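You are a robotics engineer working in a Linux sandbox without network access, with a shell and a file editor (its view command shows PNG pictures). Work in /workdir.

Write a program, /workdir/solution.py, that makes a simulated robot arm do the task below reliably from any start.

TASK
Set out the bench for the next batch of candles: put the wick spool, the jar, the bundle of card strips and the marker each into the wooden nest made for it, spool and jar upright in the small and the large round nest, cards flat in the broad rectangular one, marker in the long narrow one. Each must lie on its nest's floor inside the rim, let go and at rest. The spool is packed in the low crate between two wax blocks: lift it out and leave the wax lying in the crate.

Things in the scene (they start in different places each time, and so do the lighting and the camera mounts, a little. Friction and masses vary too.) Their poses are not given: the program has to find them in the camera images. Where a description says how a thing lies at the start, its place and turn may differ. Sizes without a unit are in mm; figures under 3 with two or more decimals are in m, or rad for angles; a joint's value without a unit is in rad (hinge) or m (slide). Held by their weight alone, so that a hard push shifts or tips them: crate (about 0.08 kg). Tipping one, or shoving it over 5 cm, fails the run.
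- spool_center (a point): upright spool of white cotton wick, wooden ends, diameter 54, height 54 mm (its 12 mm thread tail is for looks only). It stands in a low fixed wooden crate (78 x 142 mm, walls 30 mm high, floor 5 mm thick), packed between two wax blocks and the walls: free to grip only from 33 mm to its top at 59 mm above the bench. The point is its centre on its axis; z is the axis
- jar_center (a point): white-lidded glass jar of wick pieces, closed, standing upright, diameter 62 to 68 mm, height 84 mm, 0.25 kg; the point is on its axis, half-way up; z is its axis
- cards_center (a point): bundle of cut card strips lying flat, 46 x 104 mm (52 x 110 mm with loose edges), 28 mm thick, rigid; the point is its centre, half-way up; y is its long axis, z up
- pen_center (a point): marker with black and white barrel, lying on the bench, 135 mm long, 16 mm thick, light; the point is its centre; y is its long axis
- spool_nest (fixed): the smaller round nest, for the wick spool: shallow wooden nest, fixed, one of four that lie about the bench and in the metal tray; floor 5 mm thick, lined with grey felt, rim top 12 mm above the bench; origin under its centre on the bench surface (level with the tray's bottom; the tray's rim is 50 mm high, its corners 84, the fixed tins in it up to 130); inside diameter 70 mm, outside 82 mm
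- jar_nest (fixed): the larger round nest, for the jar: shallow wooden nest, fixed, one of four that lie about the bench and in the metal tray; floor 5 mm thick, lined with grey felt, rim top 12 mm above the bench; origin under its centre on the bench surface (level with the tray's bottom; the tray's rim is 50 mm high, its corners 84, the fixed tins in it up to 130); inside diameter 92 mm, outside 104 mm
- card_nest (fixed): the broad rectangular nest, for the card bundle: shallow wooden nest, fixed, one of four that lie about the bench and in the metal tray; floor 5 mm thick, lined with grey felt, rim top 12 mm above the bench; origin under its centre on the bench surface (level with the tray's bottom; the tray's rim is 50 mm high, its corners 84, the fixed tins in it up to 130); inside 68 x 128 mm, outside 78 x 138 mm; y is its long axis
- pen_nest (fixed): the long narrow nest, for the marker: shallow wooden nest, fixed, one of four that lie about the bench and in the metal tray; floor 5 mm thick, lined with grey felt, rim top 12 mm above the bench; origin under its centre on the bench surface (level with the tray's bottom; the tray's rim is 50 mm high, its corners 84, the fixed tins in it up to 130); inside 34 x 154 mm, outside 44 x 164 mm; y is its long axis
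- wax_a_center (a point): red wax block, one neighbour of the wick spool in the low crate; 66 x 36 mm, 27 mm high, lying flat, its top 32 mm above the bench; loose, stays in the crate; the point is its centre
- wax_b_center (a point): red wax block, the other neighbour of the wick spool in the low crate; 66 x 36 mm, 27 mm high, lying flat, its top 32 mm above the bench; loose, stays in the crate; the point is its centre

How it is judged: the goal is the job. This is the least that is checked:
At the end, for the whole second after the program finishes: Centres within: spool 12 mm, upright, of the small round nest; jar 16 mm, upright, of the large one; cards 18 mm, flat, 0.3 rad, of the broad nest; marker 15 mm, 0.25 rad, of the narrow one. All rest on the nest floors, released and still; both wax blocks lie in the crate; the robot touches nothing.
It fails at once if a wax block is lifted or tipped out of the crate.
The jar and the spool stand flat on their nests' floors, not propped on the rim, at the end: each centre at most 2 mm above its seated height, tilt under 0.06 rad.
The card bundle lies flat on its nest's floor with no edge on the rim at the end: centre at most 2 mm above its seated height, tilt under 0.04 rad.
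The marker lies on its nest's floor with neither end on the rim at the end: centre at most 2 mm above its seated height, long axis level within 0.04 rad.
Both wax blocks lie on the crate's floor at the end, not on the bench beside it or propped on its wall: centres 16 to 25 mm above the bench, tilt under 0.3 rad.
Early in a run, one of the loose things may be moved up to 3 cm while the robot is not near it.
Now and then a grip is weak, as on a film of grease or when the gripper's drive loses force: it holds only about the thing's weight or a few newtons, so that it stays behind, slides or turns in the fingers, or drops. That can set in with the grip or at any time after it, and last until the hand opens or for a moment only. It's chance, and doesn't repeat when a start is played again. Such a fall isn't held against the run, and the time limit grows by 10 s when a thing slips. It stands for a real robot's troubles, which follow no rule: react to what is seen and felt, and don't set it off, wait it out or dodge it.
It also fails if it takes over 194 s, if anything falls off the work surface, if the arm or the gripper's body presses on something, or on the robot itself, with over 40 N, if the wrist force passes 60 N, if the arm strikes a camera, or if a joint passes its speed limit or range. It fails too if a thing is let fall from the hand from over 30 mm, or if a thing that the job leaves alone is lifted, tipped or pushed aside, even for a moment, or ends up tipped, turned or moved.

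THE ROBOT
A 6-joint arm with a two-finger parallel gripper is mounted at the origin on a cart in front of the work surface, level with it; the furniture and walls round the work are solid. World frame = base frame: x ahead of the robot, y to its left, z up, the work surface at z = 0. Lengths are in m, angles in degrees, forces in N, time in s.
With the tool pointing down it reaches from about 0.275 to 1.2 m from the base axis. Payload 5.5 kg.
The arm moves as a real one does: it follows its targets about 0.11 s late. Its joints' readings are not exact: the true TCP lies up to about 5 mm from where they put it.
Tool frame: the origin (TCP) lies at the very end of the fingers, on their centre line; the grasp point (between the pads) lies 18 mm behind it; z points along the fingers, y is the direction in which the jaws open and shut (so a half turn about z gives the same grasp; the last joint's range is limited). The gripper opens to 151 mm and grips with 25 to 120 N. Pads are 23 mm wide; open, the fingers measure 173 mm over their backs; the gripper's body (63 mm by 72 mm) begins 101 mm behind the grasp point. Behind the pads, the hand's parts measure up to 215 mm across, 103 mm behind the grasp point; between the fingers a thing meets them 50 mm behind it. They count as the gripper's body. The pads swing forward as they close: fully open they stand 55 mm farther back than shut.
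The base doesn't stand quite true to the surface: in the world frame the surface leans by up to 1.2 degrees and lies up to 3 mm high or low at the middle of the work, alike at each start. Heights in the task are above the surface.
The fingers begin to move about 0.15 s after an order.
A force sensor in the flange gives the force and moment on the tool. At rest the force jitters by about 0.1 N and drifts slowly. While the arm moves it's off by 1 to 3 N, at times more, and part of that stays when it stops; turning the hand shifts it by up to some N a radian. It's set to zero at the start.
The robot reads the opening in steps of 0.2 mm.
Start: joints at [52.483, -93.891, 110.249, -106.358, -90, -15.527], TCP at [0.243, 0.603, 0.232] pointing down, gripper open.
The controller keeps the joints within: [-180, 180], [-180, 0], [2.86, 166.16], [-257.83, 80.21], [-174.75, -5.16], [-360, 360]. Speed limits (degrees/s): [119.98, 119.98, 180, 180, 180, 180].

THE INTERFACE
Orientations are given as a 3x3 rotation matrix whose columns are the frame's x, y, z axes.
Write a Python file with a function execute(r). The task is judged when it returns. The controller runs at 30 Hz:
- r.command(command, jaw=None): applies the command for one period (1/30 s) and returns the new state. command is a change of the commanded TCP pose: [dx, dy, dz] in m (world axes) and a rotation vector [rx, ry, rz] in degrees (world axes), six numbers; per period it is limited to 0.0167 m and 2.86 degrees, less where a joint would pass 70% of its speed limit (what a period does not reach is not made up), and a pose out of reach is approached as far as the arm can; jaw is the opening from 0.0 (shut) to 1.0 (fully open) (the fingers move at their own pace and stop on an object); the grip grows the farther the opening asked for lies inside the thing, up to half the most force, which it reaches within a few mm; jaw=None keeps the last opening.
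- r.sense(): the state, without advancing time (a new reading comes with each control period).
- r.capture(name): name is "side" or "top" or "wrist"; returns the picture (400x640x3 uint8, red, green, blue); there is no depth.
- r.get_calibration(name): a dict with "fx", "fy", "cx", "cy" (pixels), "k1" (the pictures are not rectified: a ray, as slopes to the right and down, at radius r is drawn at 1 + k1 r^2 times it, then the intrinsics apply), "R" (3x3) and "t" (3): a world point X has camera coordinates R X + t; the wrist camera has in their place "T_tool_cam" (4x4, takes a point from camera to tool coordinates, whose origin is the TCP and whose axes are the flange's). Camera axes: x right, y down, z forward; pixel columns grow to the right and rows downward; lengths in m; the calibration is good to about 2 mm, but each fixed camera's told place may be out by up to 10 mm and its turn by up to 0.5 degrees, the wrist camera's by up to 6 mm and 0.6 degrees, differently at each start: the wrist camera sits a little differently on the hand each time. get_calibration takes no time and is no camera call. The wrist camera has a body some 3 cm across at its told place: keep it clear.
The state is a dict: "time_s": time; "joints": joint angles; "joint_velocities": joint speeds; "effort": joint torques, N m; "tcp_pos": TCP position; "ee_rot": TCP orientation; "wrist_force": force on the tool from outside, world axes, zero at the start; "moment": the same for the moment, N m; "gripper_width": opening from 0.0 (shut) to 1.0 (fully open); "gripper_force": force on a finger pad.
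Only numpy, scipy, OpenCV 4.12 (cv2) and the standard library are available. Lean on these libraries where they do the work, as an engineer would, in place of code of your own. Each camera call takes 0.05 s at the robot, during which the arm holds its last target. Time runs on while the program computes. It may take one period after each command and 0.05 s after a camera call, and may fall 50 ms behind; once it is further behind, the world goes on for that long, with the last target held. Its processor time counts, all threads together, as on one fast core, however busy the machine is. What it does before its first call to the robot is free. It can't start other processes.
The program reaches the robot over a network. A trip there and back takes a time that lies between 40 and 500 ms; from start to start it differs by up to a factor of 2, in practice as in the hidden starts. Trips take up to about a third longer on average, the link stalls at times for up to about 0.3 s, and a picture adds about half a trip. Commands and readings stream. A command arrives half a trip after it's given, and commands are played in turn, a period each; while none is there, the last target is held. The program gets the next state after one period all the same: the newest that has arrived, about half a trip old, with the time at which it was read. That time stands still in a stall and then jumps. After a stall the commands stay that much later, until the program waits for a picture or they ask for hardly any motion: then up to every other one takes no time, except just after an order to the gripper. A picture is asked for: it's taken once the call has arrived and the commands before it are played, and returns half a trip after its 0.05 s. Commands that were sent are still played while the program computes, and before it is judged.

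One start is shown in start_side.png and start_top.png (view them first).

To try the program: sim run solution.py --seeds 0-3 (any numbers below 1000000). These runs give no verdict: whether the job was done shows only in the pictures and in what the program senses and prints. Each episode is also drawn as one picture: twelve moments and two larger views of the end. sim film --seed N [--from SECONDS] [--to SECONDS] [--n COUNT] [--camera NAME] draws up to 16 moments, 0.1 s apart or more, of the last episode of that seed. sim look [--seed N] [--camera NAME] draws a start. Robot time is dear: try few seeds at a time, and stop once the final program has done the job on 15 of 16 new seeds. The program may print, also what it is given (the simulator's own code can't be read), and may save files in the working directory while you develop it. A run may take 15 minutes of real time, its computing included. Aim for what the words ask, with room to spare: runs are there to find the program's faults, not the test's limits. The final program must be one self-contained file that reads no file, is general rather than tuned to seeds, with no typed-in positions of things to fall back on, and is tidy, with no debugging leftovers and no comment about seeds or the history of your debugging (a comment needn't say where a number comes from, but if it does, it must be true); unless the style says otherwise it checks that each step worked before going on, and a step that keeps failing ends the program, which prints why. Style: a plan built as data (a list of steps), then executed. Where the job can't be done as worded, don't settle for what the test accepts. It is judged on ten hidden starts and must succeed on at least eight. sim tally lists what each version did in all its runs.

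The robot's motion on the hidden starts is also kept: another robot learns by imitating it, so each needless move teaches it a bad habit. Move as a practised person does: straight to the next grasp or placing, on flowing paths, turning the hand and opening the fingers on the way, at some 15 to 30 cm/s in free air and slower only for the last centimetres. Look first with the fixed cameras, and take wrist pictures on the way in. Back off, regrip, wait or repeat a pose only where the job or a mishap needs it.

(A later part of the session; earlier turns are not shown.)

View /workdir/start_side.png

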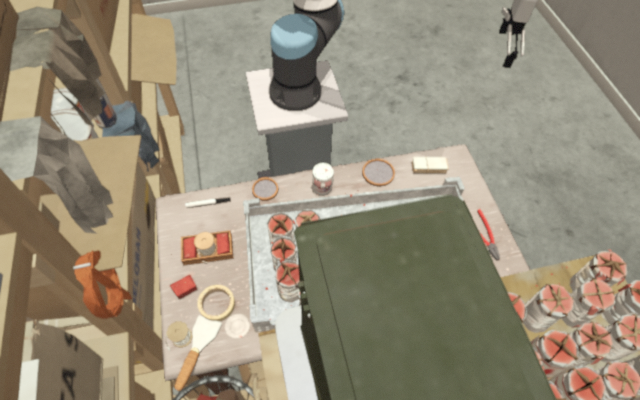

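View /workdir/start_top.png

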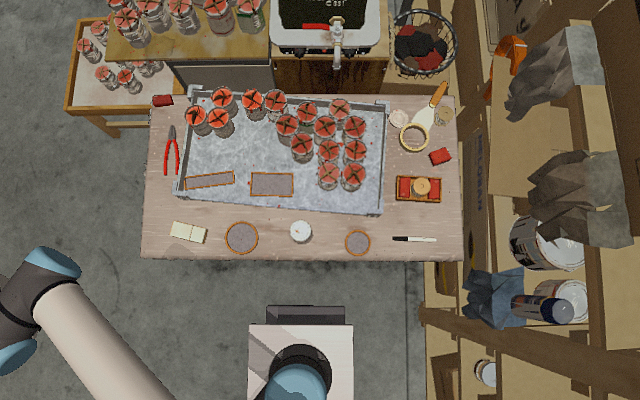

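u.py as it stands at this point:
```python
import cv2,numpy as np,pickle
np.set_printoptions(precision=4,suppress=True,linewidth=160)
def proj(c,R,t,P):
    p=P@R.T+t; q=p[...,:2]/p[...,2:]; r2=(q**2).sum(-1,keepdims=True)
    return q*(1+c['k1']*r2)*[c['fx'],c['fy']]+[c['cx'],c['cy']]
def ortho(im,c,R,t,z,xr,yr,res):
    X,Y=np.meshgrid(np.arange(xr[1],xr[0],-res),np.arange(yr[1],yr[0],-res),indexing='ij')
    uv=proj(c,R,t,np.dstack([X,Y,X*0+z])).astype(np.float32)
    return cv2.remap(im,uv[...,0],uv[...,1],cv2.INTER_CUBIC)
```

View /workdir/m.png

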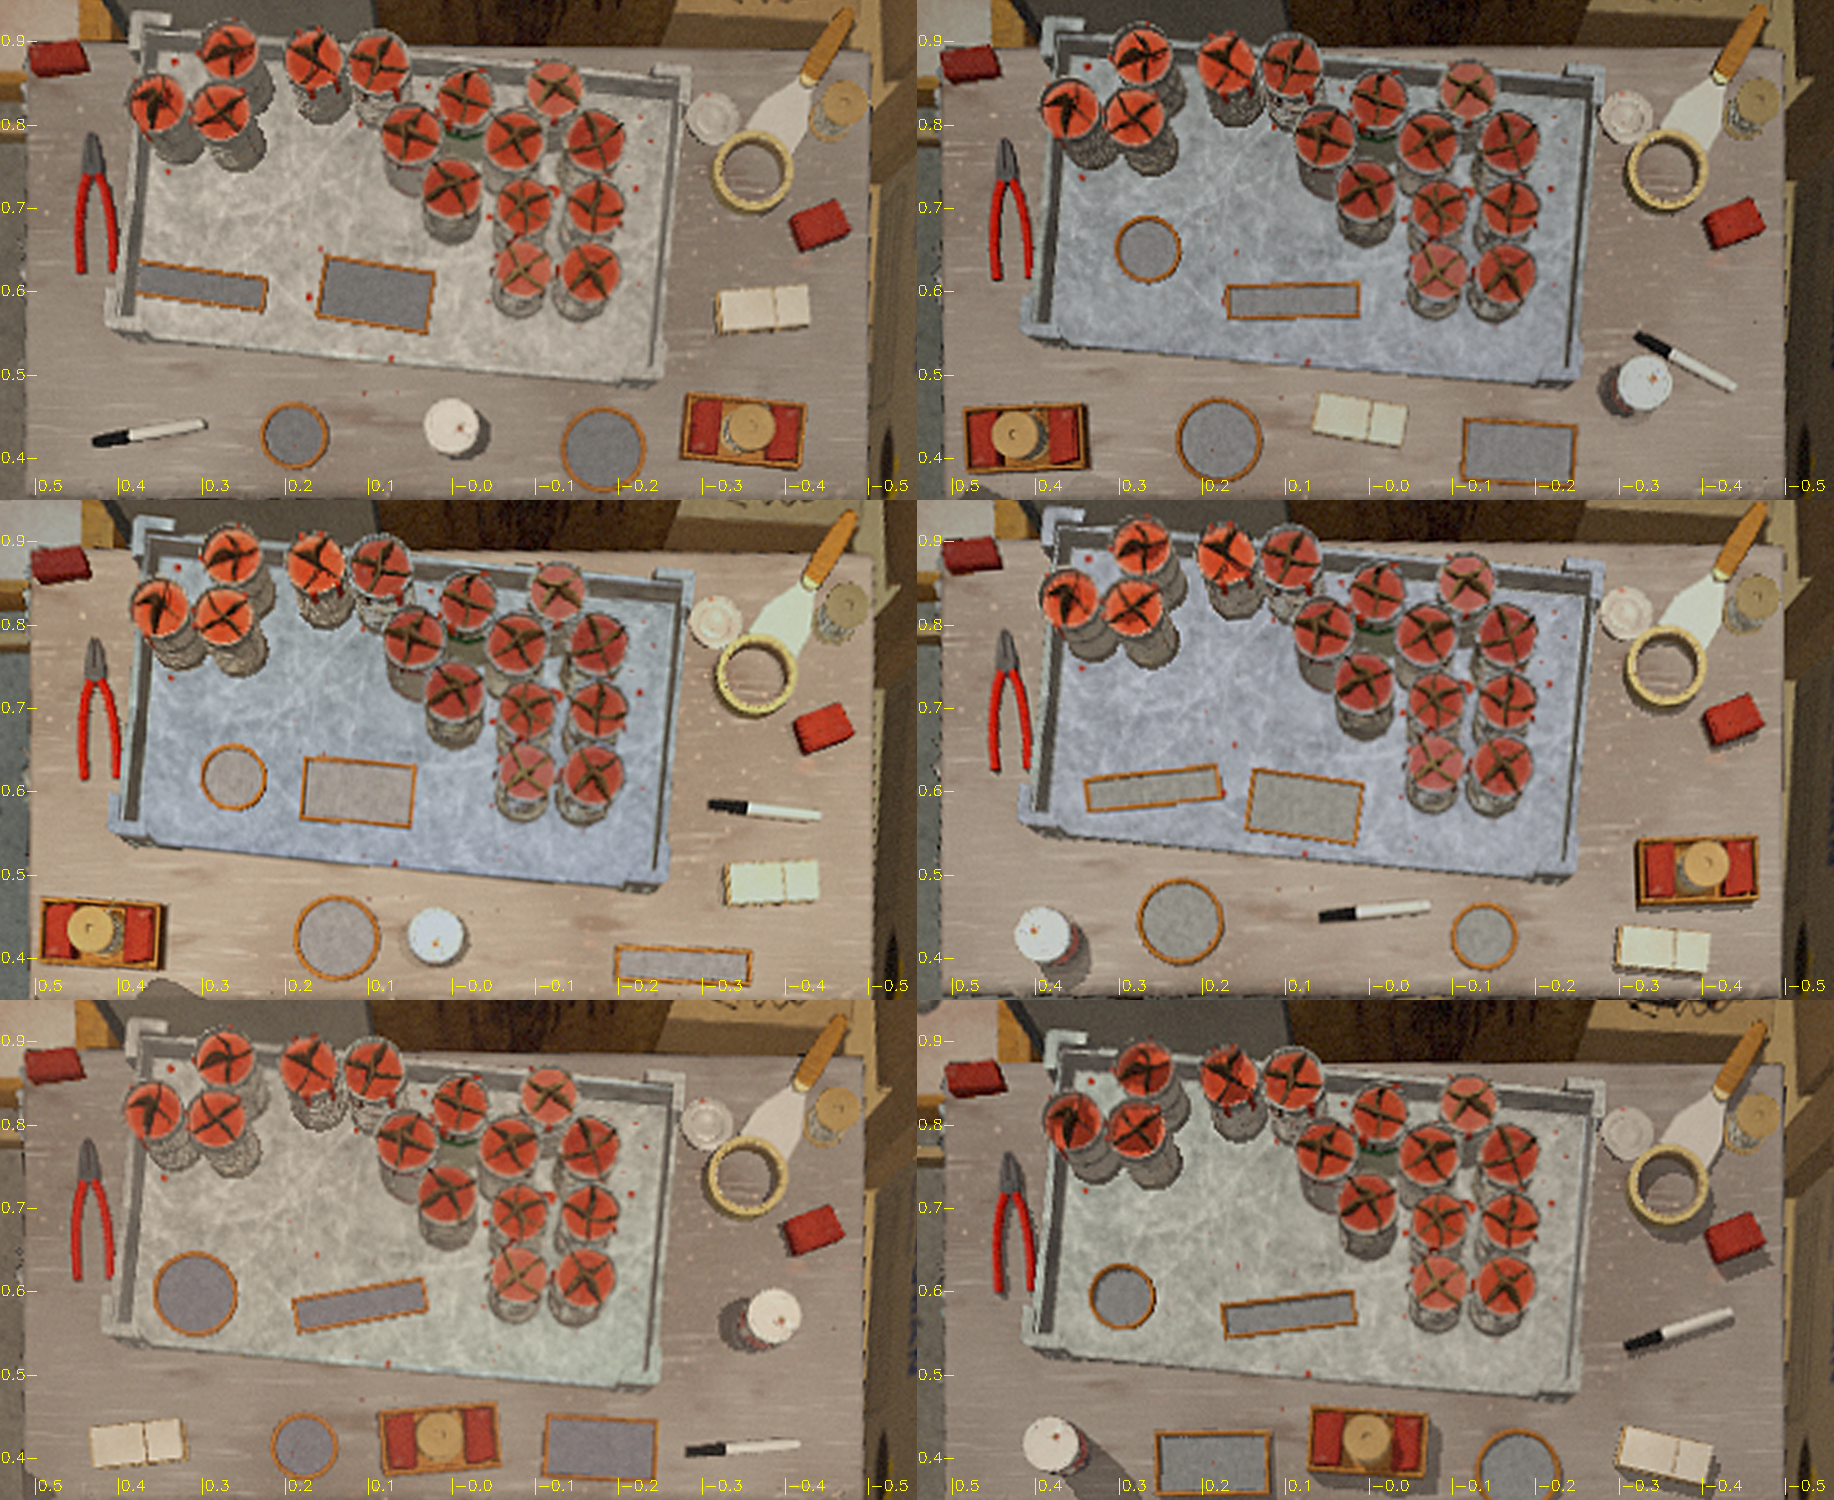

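```bash
cd /workdir; cat > probe2.py <<'E'
import numpy as np, cv2, pickle
from scipy.spatial.transform import Rotation as Ro
def execute(r):
    np.set_printoptions(precision=4,suppress=True)
    cal={n:r.get_calibration(n) for n in('top','side','wrist')}
    s=r.sense(); st={'p':s['tcp_pos'].copy(),'yaw':np.degrees(np.arctan2(s['ee_rot'][1,0],s['ee_rot'][0,0]))}
    log=[];pics=[]
    def cmd(d,dy,jaw=None):
        st['p']=st['p']+d; st['yaw']+=dy
        s=r.command([*d,0,0,dy],jaw); log.append((r.sense()['time_s'],st['p'].copy(),st['yaw'],s)); return s
    def go(p,yaw=90,jaw=None,v=0.25):
        d=np.array(p)-st['p']; dy=yaw-st['yaw']
        n=int(30*max(np.linalg.norm(d)/v*1.5,abs(dy)/50*1.5,0.5))
        u=np.linspace(0,1,n+1);u=3*u**2-2*u**3
        for k in np.diff(u): cmd(d*k,dy*k,jaw)
    def pic(name,n=8,cams=('wrist',)):
        for i in range(n): cmd(np.zeros(3),0)
        ims={c:r.capture(c) for c in cams}; s0=r.sense(); s=cmd(np.zeros(3),0)
        pics.append((name,ims,s0,st['p'].copy())); print(name,s0['time_s'],s['time_s'],(s0['tcp_pos']-st['p'])*1e3,s0['gripper_width'],s0['wrist_force'])
    def touch(x,y):
        go([x,y,0.15],jaw=0); go([x,y,0.018])
        for i in range(12): s=cmd(np.zeros(3),0)
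        f0=s['wrist_force'][2]
        for i in range(130):
            s=cmd(np.array([0,0,-0.008/30]),0)
            if s['wrist_force'][2]-f0>3: break
        print('touch',x,y,'read',s['tcp_pos'],'cmd',st['p'],f0,s['wrist_force'])
        for i in range(12): s=cmd(np.zeros(3),0)
        print('   settled',s['tcp_pos'],s['wrist_force'])
        go([x,y,0.15])
    pic('start',0,('wrist','top'))
    go([0.425,0.41,0.13],jaw=0.55); pic('crate')
    touch(0.42,0.29)
    go([0.42,0.13,0.10],jaw=0.4); pic('jarnest')
    go([0.42,0.18,0.13],yaw=0,jaw=0.4); pic('jarnest0')
    go([0.42,0.18,0.13],yaw=180,jaw=0.4); pic('jarnest180')
    go([0.42,0.18,0.25],yaw=90,jaw=0.4); pic('jarnesthi',8,('wrist','side'))
    go([0.445,0.01,0.10],jaw=0.5); pic('cards',8,('wrist','side'))
    go([0.405,-0.22,0.13],jaw=0.3); pic('cardnest',8,('wrist','side'))
    go([0.478,-0.31,0.15],jaw=0.65); pic('jar',8,('wrist','side'))
    go([0.515,-0.38,0.12],jaw=0.25); pic('pen',8,('wrist','side'))
    touch(0.39,-0.40)
    go([0.59,0.05,0.17],jaw=0.1); pic('pennest')
    go([0.65,0.22,0.15],jaw=0.36); pic('spoolnest')
    touch(0.69,0.15)
    pickle.dump((cal,pics,log),open('d/p2.pkl','wb'))
E
sim run probe2.py --seeds 7; python3 -c "
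from u import *
cal,pics,log=pickle.load(open('d/p2.pkl','rb'))
W=[p[1]['wrist'][:,:,::-1] for p in pics]
cv2.imwrite('m.png',np.vstack([np.hstack(W[i:i+3]) for i in (0,3,6,9)]))
"
```

View /workdir/m.png

```text
seed 7: stopped at 7.72 s: the force at the wrist passed 60 N (7.72 s)
  peaks (forces smoothed over 0.04 s; joint_speed as a share of its limit): {'wrist_N': 60.98, 'joint_speed': 0.23}
  printed:
    start 0.6583 0.7 [ 0.0036 -0.0053  0.0008] 0.9994827586206897 [ 0.0375 -0.0683  0.0915]
    crate 3.0667 3.1083 [-0.0025 -0.004   0.0004] 0.5495689655172414 [-0.8096  1.1572  0.4804]
    touch 0.42 0.29 read [0.42   0.29   0.0001] cmd [ 0.42    0.29   -0.0028] -0.35516110355859415 [-3.7104 -1.0612 11.0946]
seed 7 drawn, picture: /workdir/pics/film_26_7.png
1 run
Traceback (most recent call last):
  File "<string>", line 3, in <module>
    cal,pics,log=pickle.load(open('d/p2.pkl','rb'))
                             ~~~~^^^^^^^^^^^^^^^^^
FileNotFoundError: [Errno 2] No such file or directory: 'd/p2.pkl'
```

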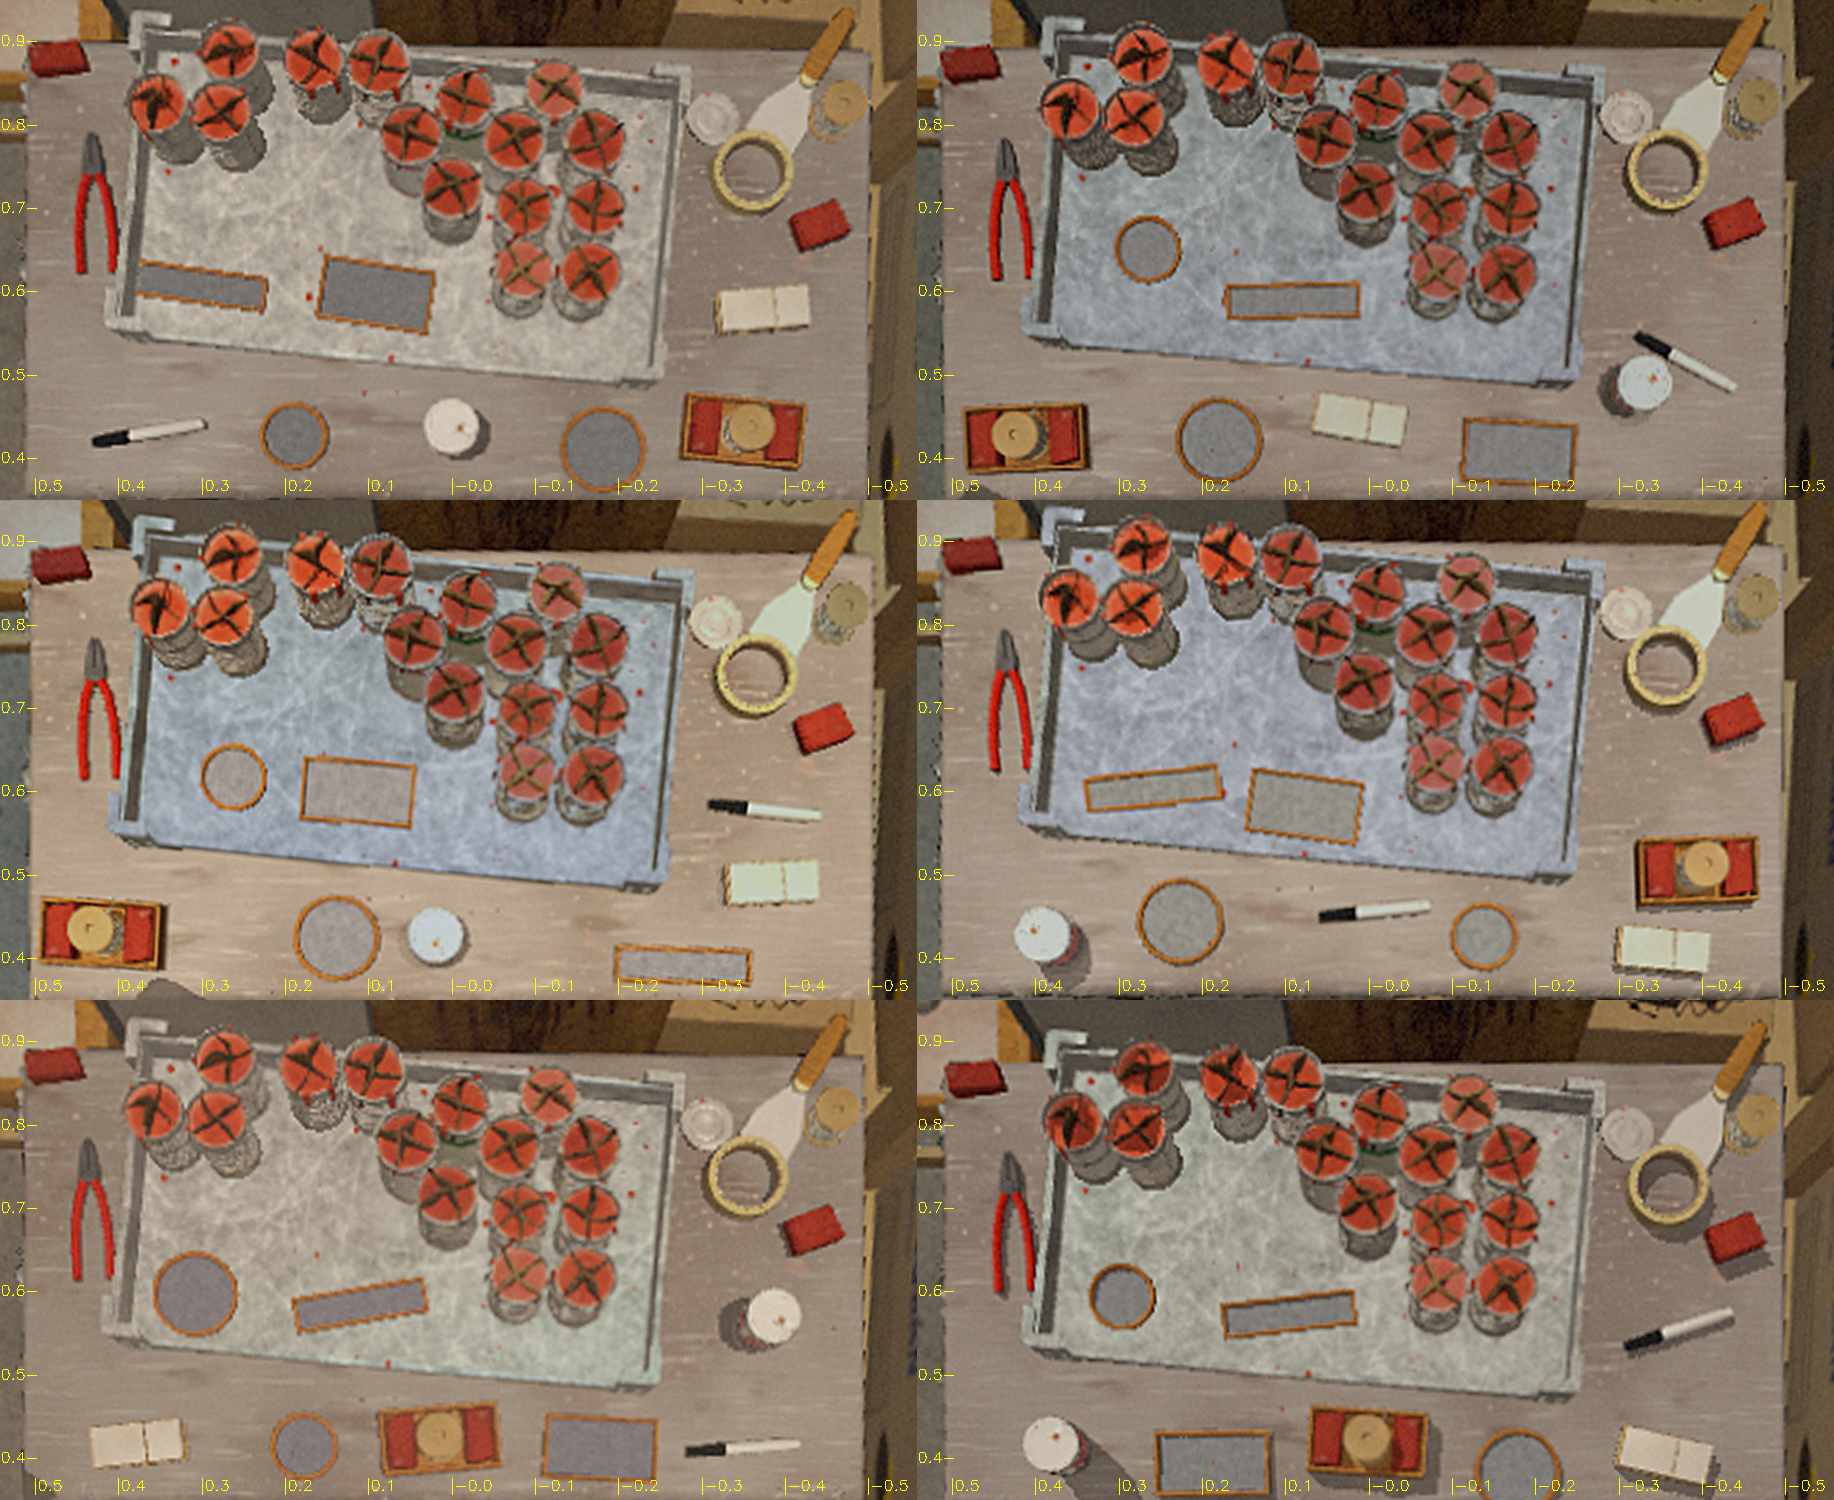

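```bash
cd /workdir; python3 - <<'E'
s=open('probe2.py').read()
a=s.index("    def touch");b=s.index("    pic('start'")
s=s[:a]+'''    def touch(x,y,z0):
        pickle.dump((cal,pics,log),open('d/p2.pkl','wb'))
        go([x,y,0.15],jaw=0); go([x,y,z0])
        for i in range(12): s=cmd(np.zeros(3),0)
        f0=s['wrist_force'][2]
        for i in range(260):
            s=cmd(np.array([0,0,-0.0025/30]),0)
            if s['wrist_force'][2]-f0>2: break
        print('touch',x,y,'read',s['tcp_pos'],'cmd',st['p'],f0,s['wrist_force'])
        go([x,y,0.15])
'''+s[b:]
s=s.replace("    touch(0.42,0.29)\n","").replace("    touch(0.39,-0.40)\n","").replace("    touch(0.69,0.15)\n","    touch(0.69,0.15,0.010)\n    touch(0.42,0.29,0.003)\n    touch(0.39,-0.40,0.012)\n")
open('probe2.py','w').write(s)
E
sim run probe2.py --seeds 7; python3 -c "
from u import *
cal,pics,log=pickle.load(open('d/p2.pkl','rb'))
W=[p[1]['wrist'][:,:,::-1] for p in pics]
cv2.imwrite('m.png',np.vstack([np.hstack(W[i:i+3]) for i in (0,3,6,9)]))
"
```

View /workdir/m.png

```text
seed 7: ran (60.21 s)
  peaks (forces smoothed over 0.04 s; joint_speed as a share of its limit): {'wrist_N': 52.89, 'joint_speed': 0.3}
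  printed:
    start 0.6583 0.7 [ 0.0036 -0.0053  0.0008] 0.9994827586206897 [ 0.0375 -0.0683  0.0915]
    crate 3.0667 3.1083 [-0.0025 -0.004   0.0004] 0.5495689655172414 [-0.8096  1.1572  0.4804]
    jarnest 5.45 5.4833 [ 0.0002 -0.005   0.0016] 0.4000862068965518 [-1.0162  1.2332  0.2544]
    jarnest0 8.85 8.875 [-0.0003 -0.0033  0.0038] 0.4000862068965518 [-0.374  -3.8541  0.0442]
    jarnest180 15.0417 15.075 [-0.0016 -0.0034  0.0021] 0.4000862068965518 [-5.1335 -0.1149 -0.2881]
    jarnesthi 18.8417 18.875 [-0.0057 -0.0013  0.0035] 0.4000862068965518 [-0.9535  0.7241 -0.3665]
    cards 21.2917 21.325 [-0.0015 -0.0026  0.0025] 0.49974137931034485 [-1.0841  1.0899  0.394 ]
    cardnest 23.8 23.8333 [-0.0036 -0.0029 -0.0004] 0.30043103448275865 [-0.7017  1.1391 -0.1239]
    jar 25.5917 25.625 [-0.0042 -0.0028 -0.0026] 0.6492241379310345 [-0.5969  0.87    0.2078]
    pen 27.1917 27.225 [0.0003 0.0006 0.0031] 0.25060344827586206 [-0.7557  0.9287 -0.1689]
    pennest 30.5083 30.55 [-0.0029  0.0007  0.0012] 0.09965517241379311 [-1.0723  0.6399  0.1482]
    spoolnest 32.2917 32.3333 [-0.0007  0.0059 -0.0005] 0.3605172413793104 [-0.9434  0.7422  0.39  ]
    touch 0.69 0.15 read [ 0.69    0.15   -0.0008] cmd [ 0.69    0.15   -0.0017] -0.34355389933940916 [-0.9518  0.9009  2.2469]
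    touch 0.42 0.29 read [0.42   0.29   0.0001] cmd [ 0.42    0.29   -0.0012] -0.17343300221187669 [-1.4162  0.2782  2.5861]
    touch 0.39 -0.4 read [ 0.39   -0.4    -0.0049] cmd [ 0.39   -0.4    -0.0058] -0.8924420700856659 [-1.5286  3.1155  5.1669]
seed 7 drawn, picture: /workdir/pics/film_27_7.png
1 run
```

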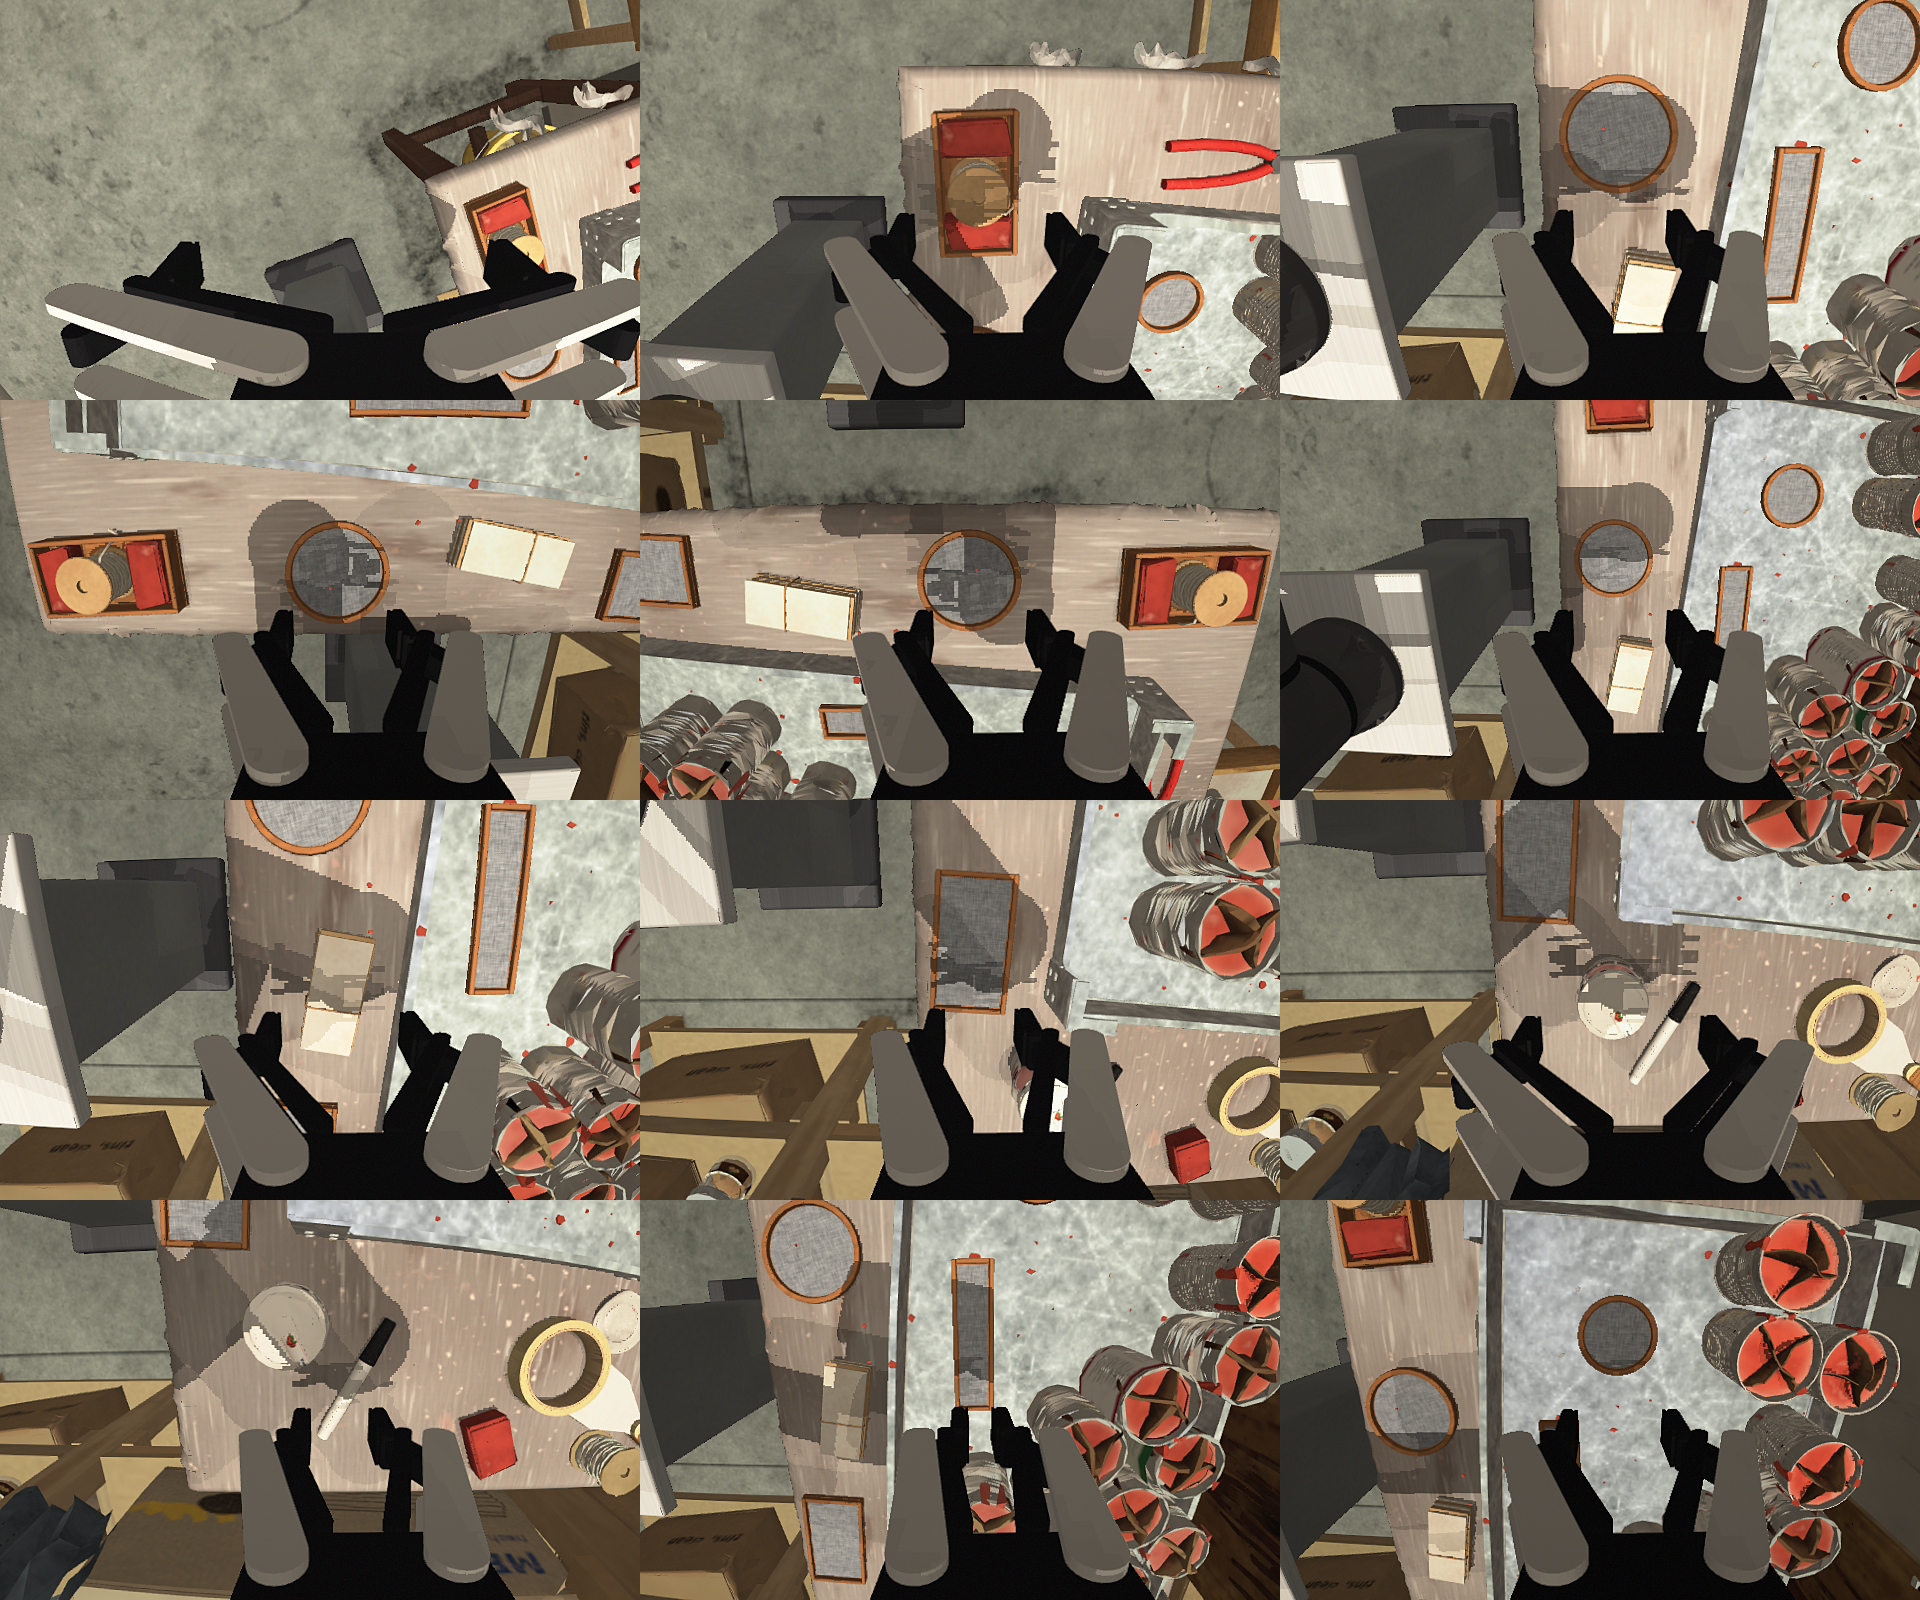

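```bash
cd /workdir; python3 -c "
from u import *
cal,pics,log=pickle.load(open('d/p2.pkl','rb'))
W=[p[1]['wrist'][:,:,::-1] for p in pics]
def z(i,x,y): return cv2.resize(W[i][y-75:y+75,x-75:x+75],None,fx=4,fy=4,interpolation=cv2.INTER_CUBIC)
L=[z(1,338,180),z(3,100,175),z(6,340,190),z(8,345,205),z(9,320,160),z(3,510,155),z(2,340,135),z(7,335,140),z(11,340,135)]
cv2.imwrite('m.png',np.vstack([np.hstack(L[i:i+3]) for i in (0,3,6)]))
S=[p[1]['side'][:,:,::-1] for p in pics if 'side' in p[1]]
G=[cv2.resize((255*(W[i][190:400]/255.)**0.5).astype(np.uint8),None,fx=2.5,fy=2.5,interpolation=cv2.INTER_CUBIC) for i in (0,8,9)]
cv2.imwrite('m2.png',np.vstack(G))
"
```

View /workdir/m.png

View /workdir/m2.png

View /workdir/pics/film_27_7.png

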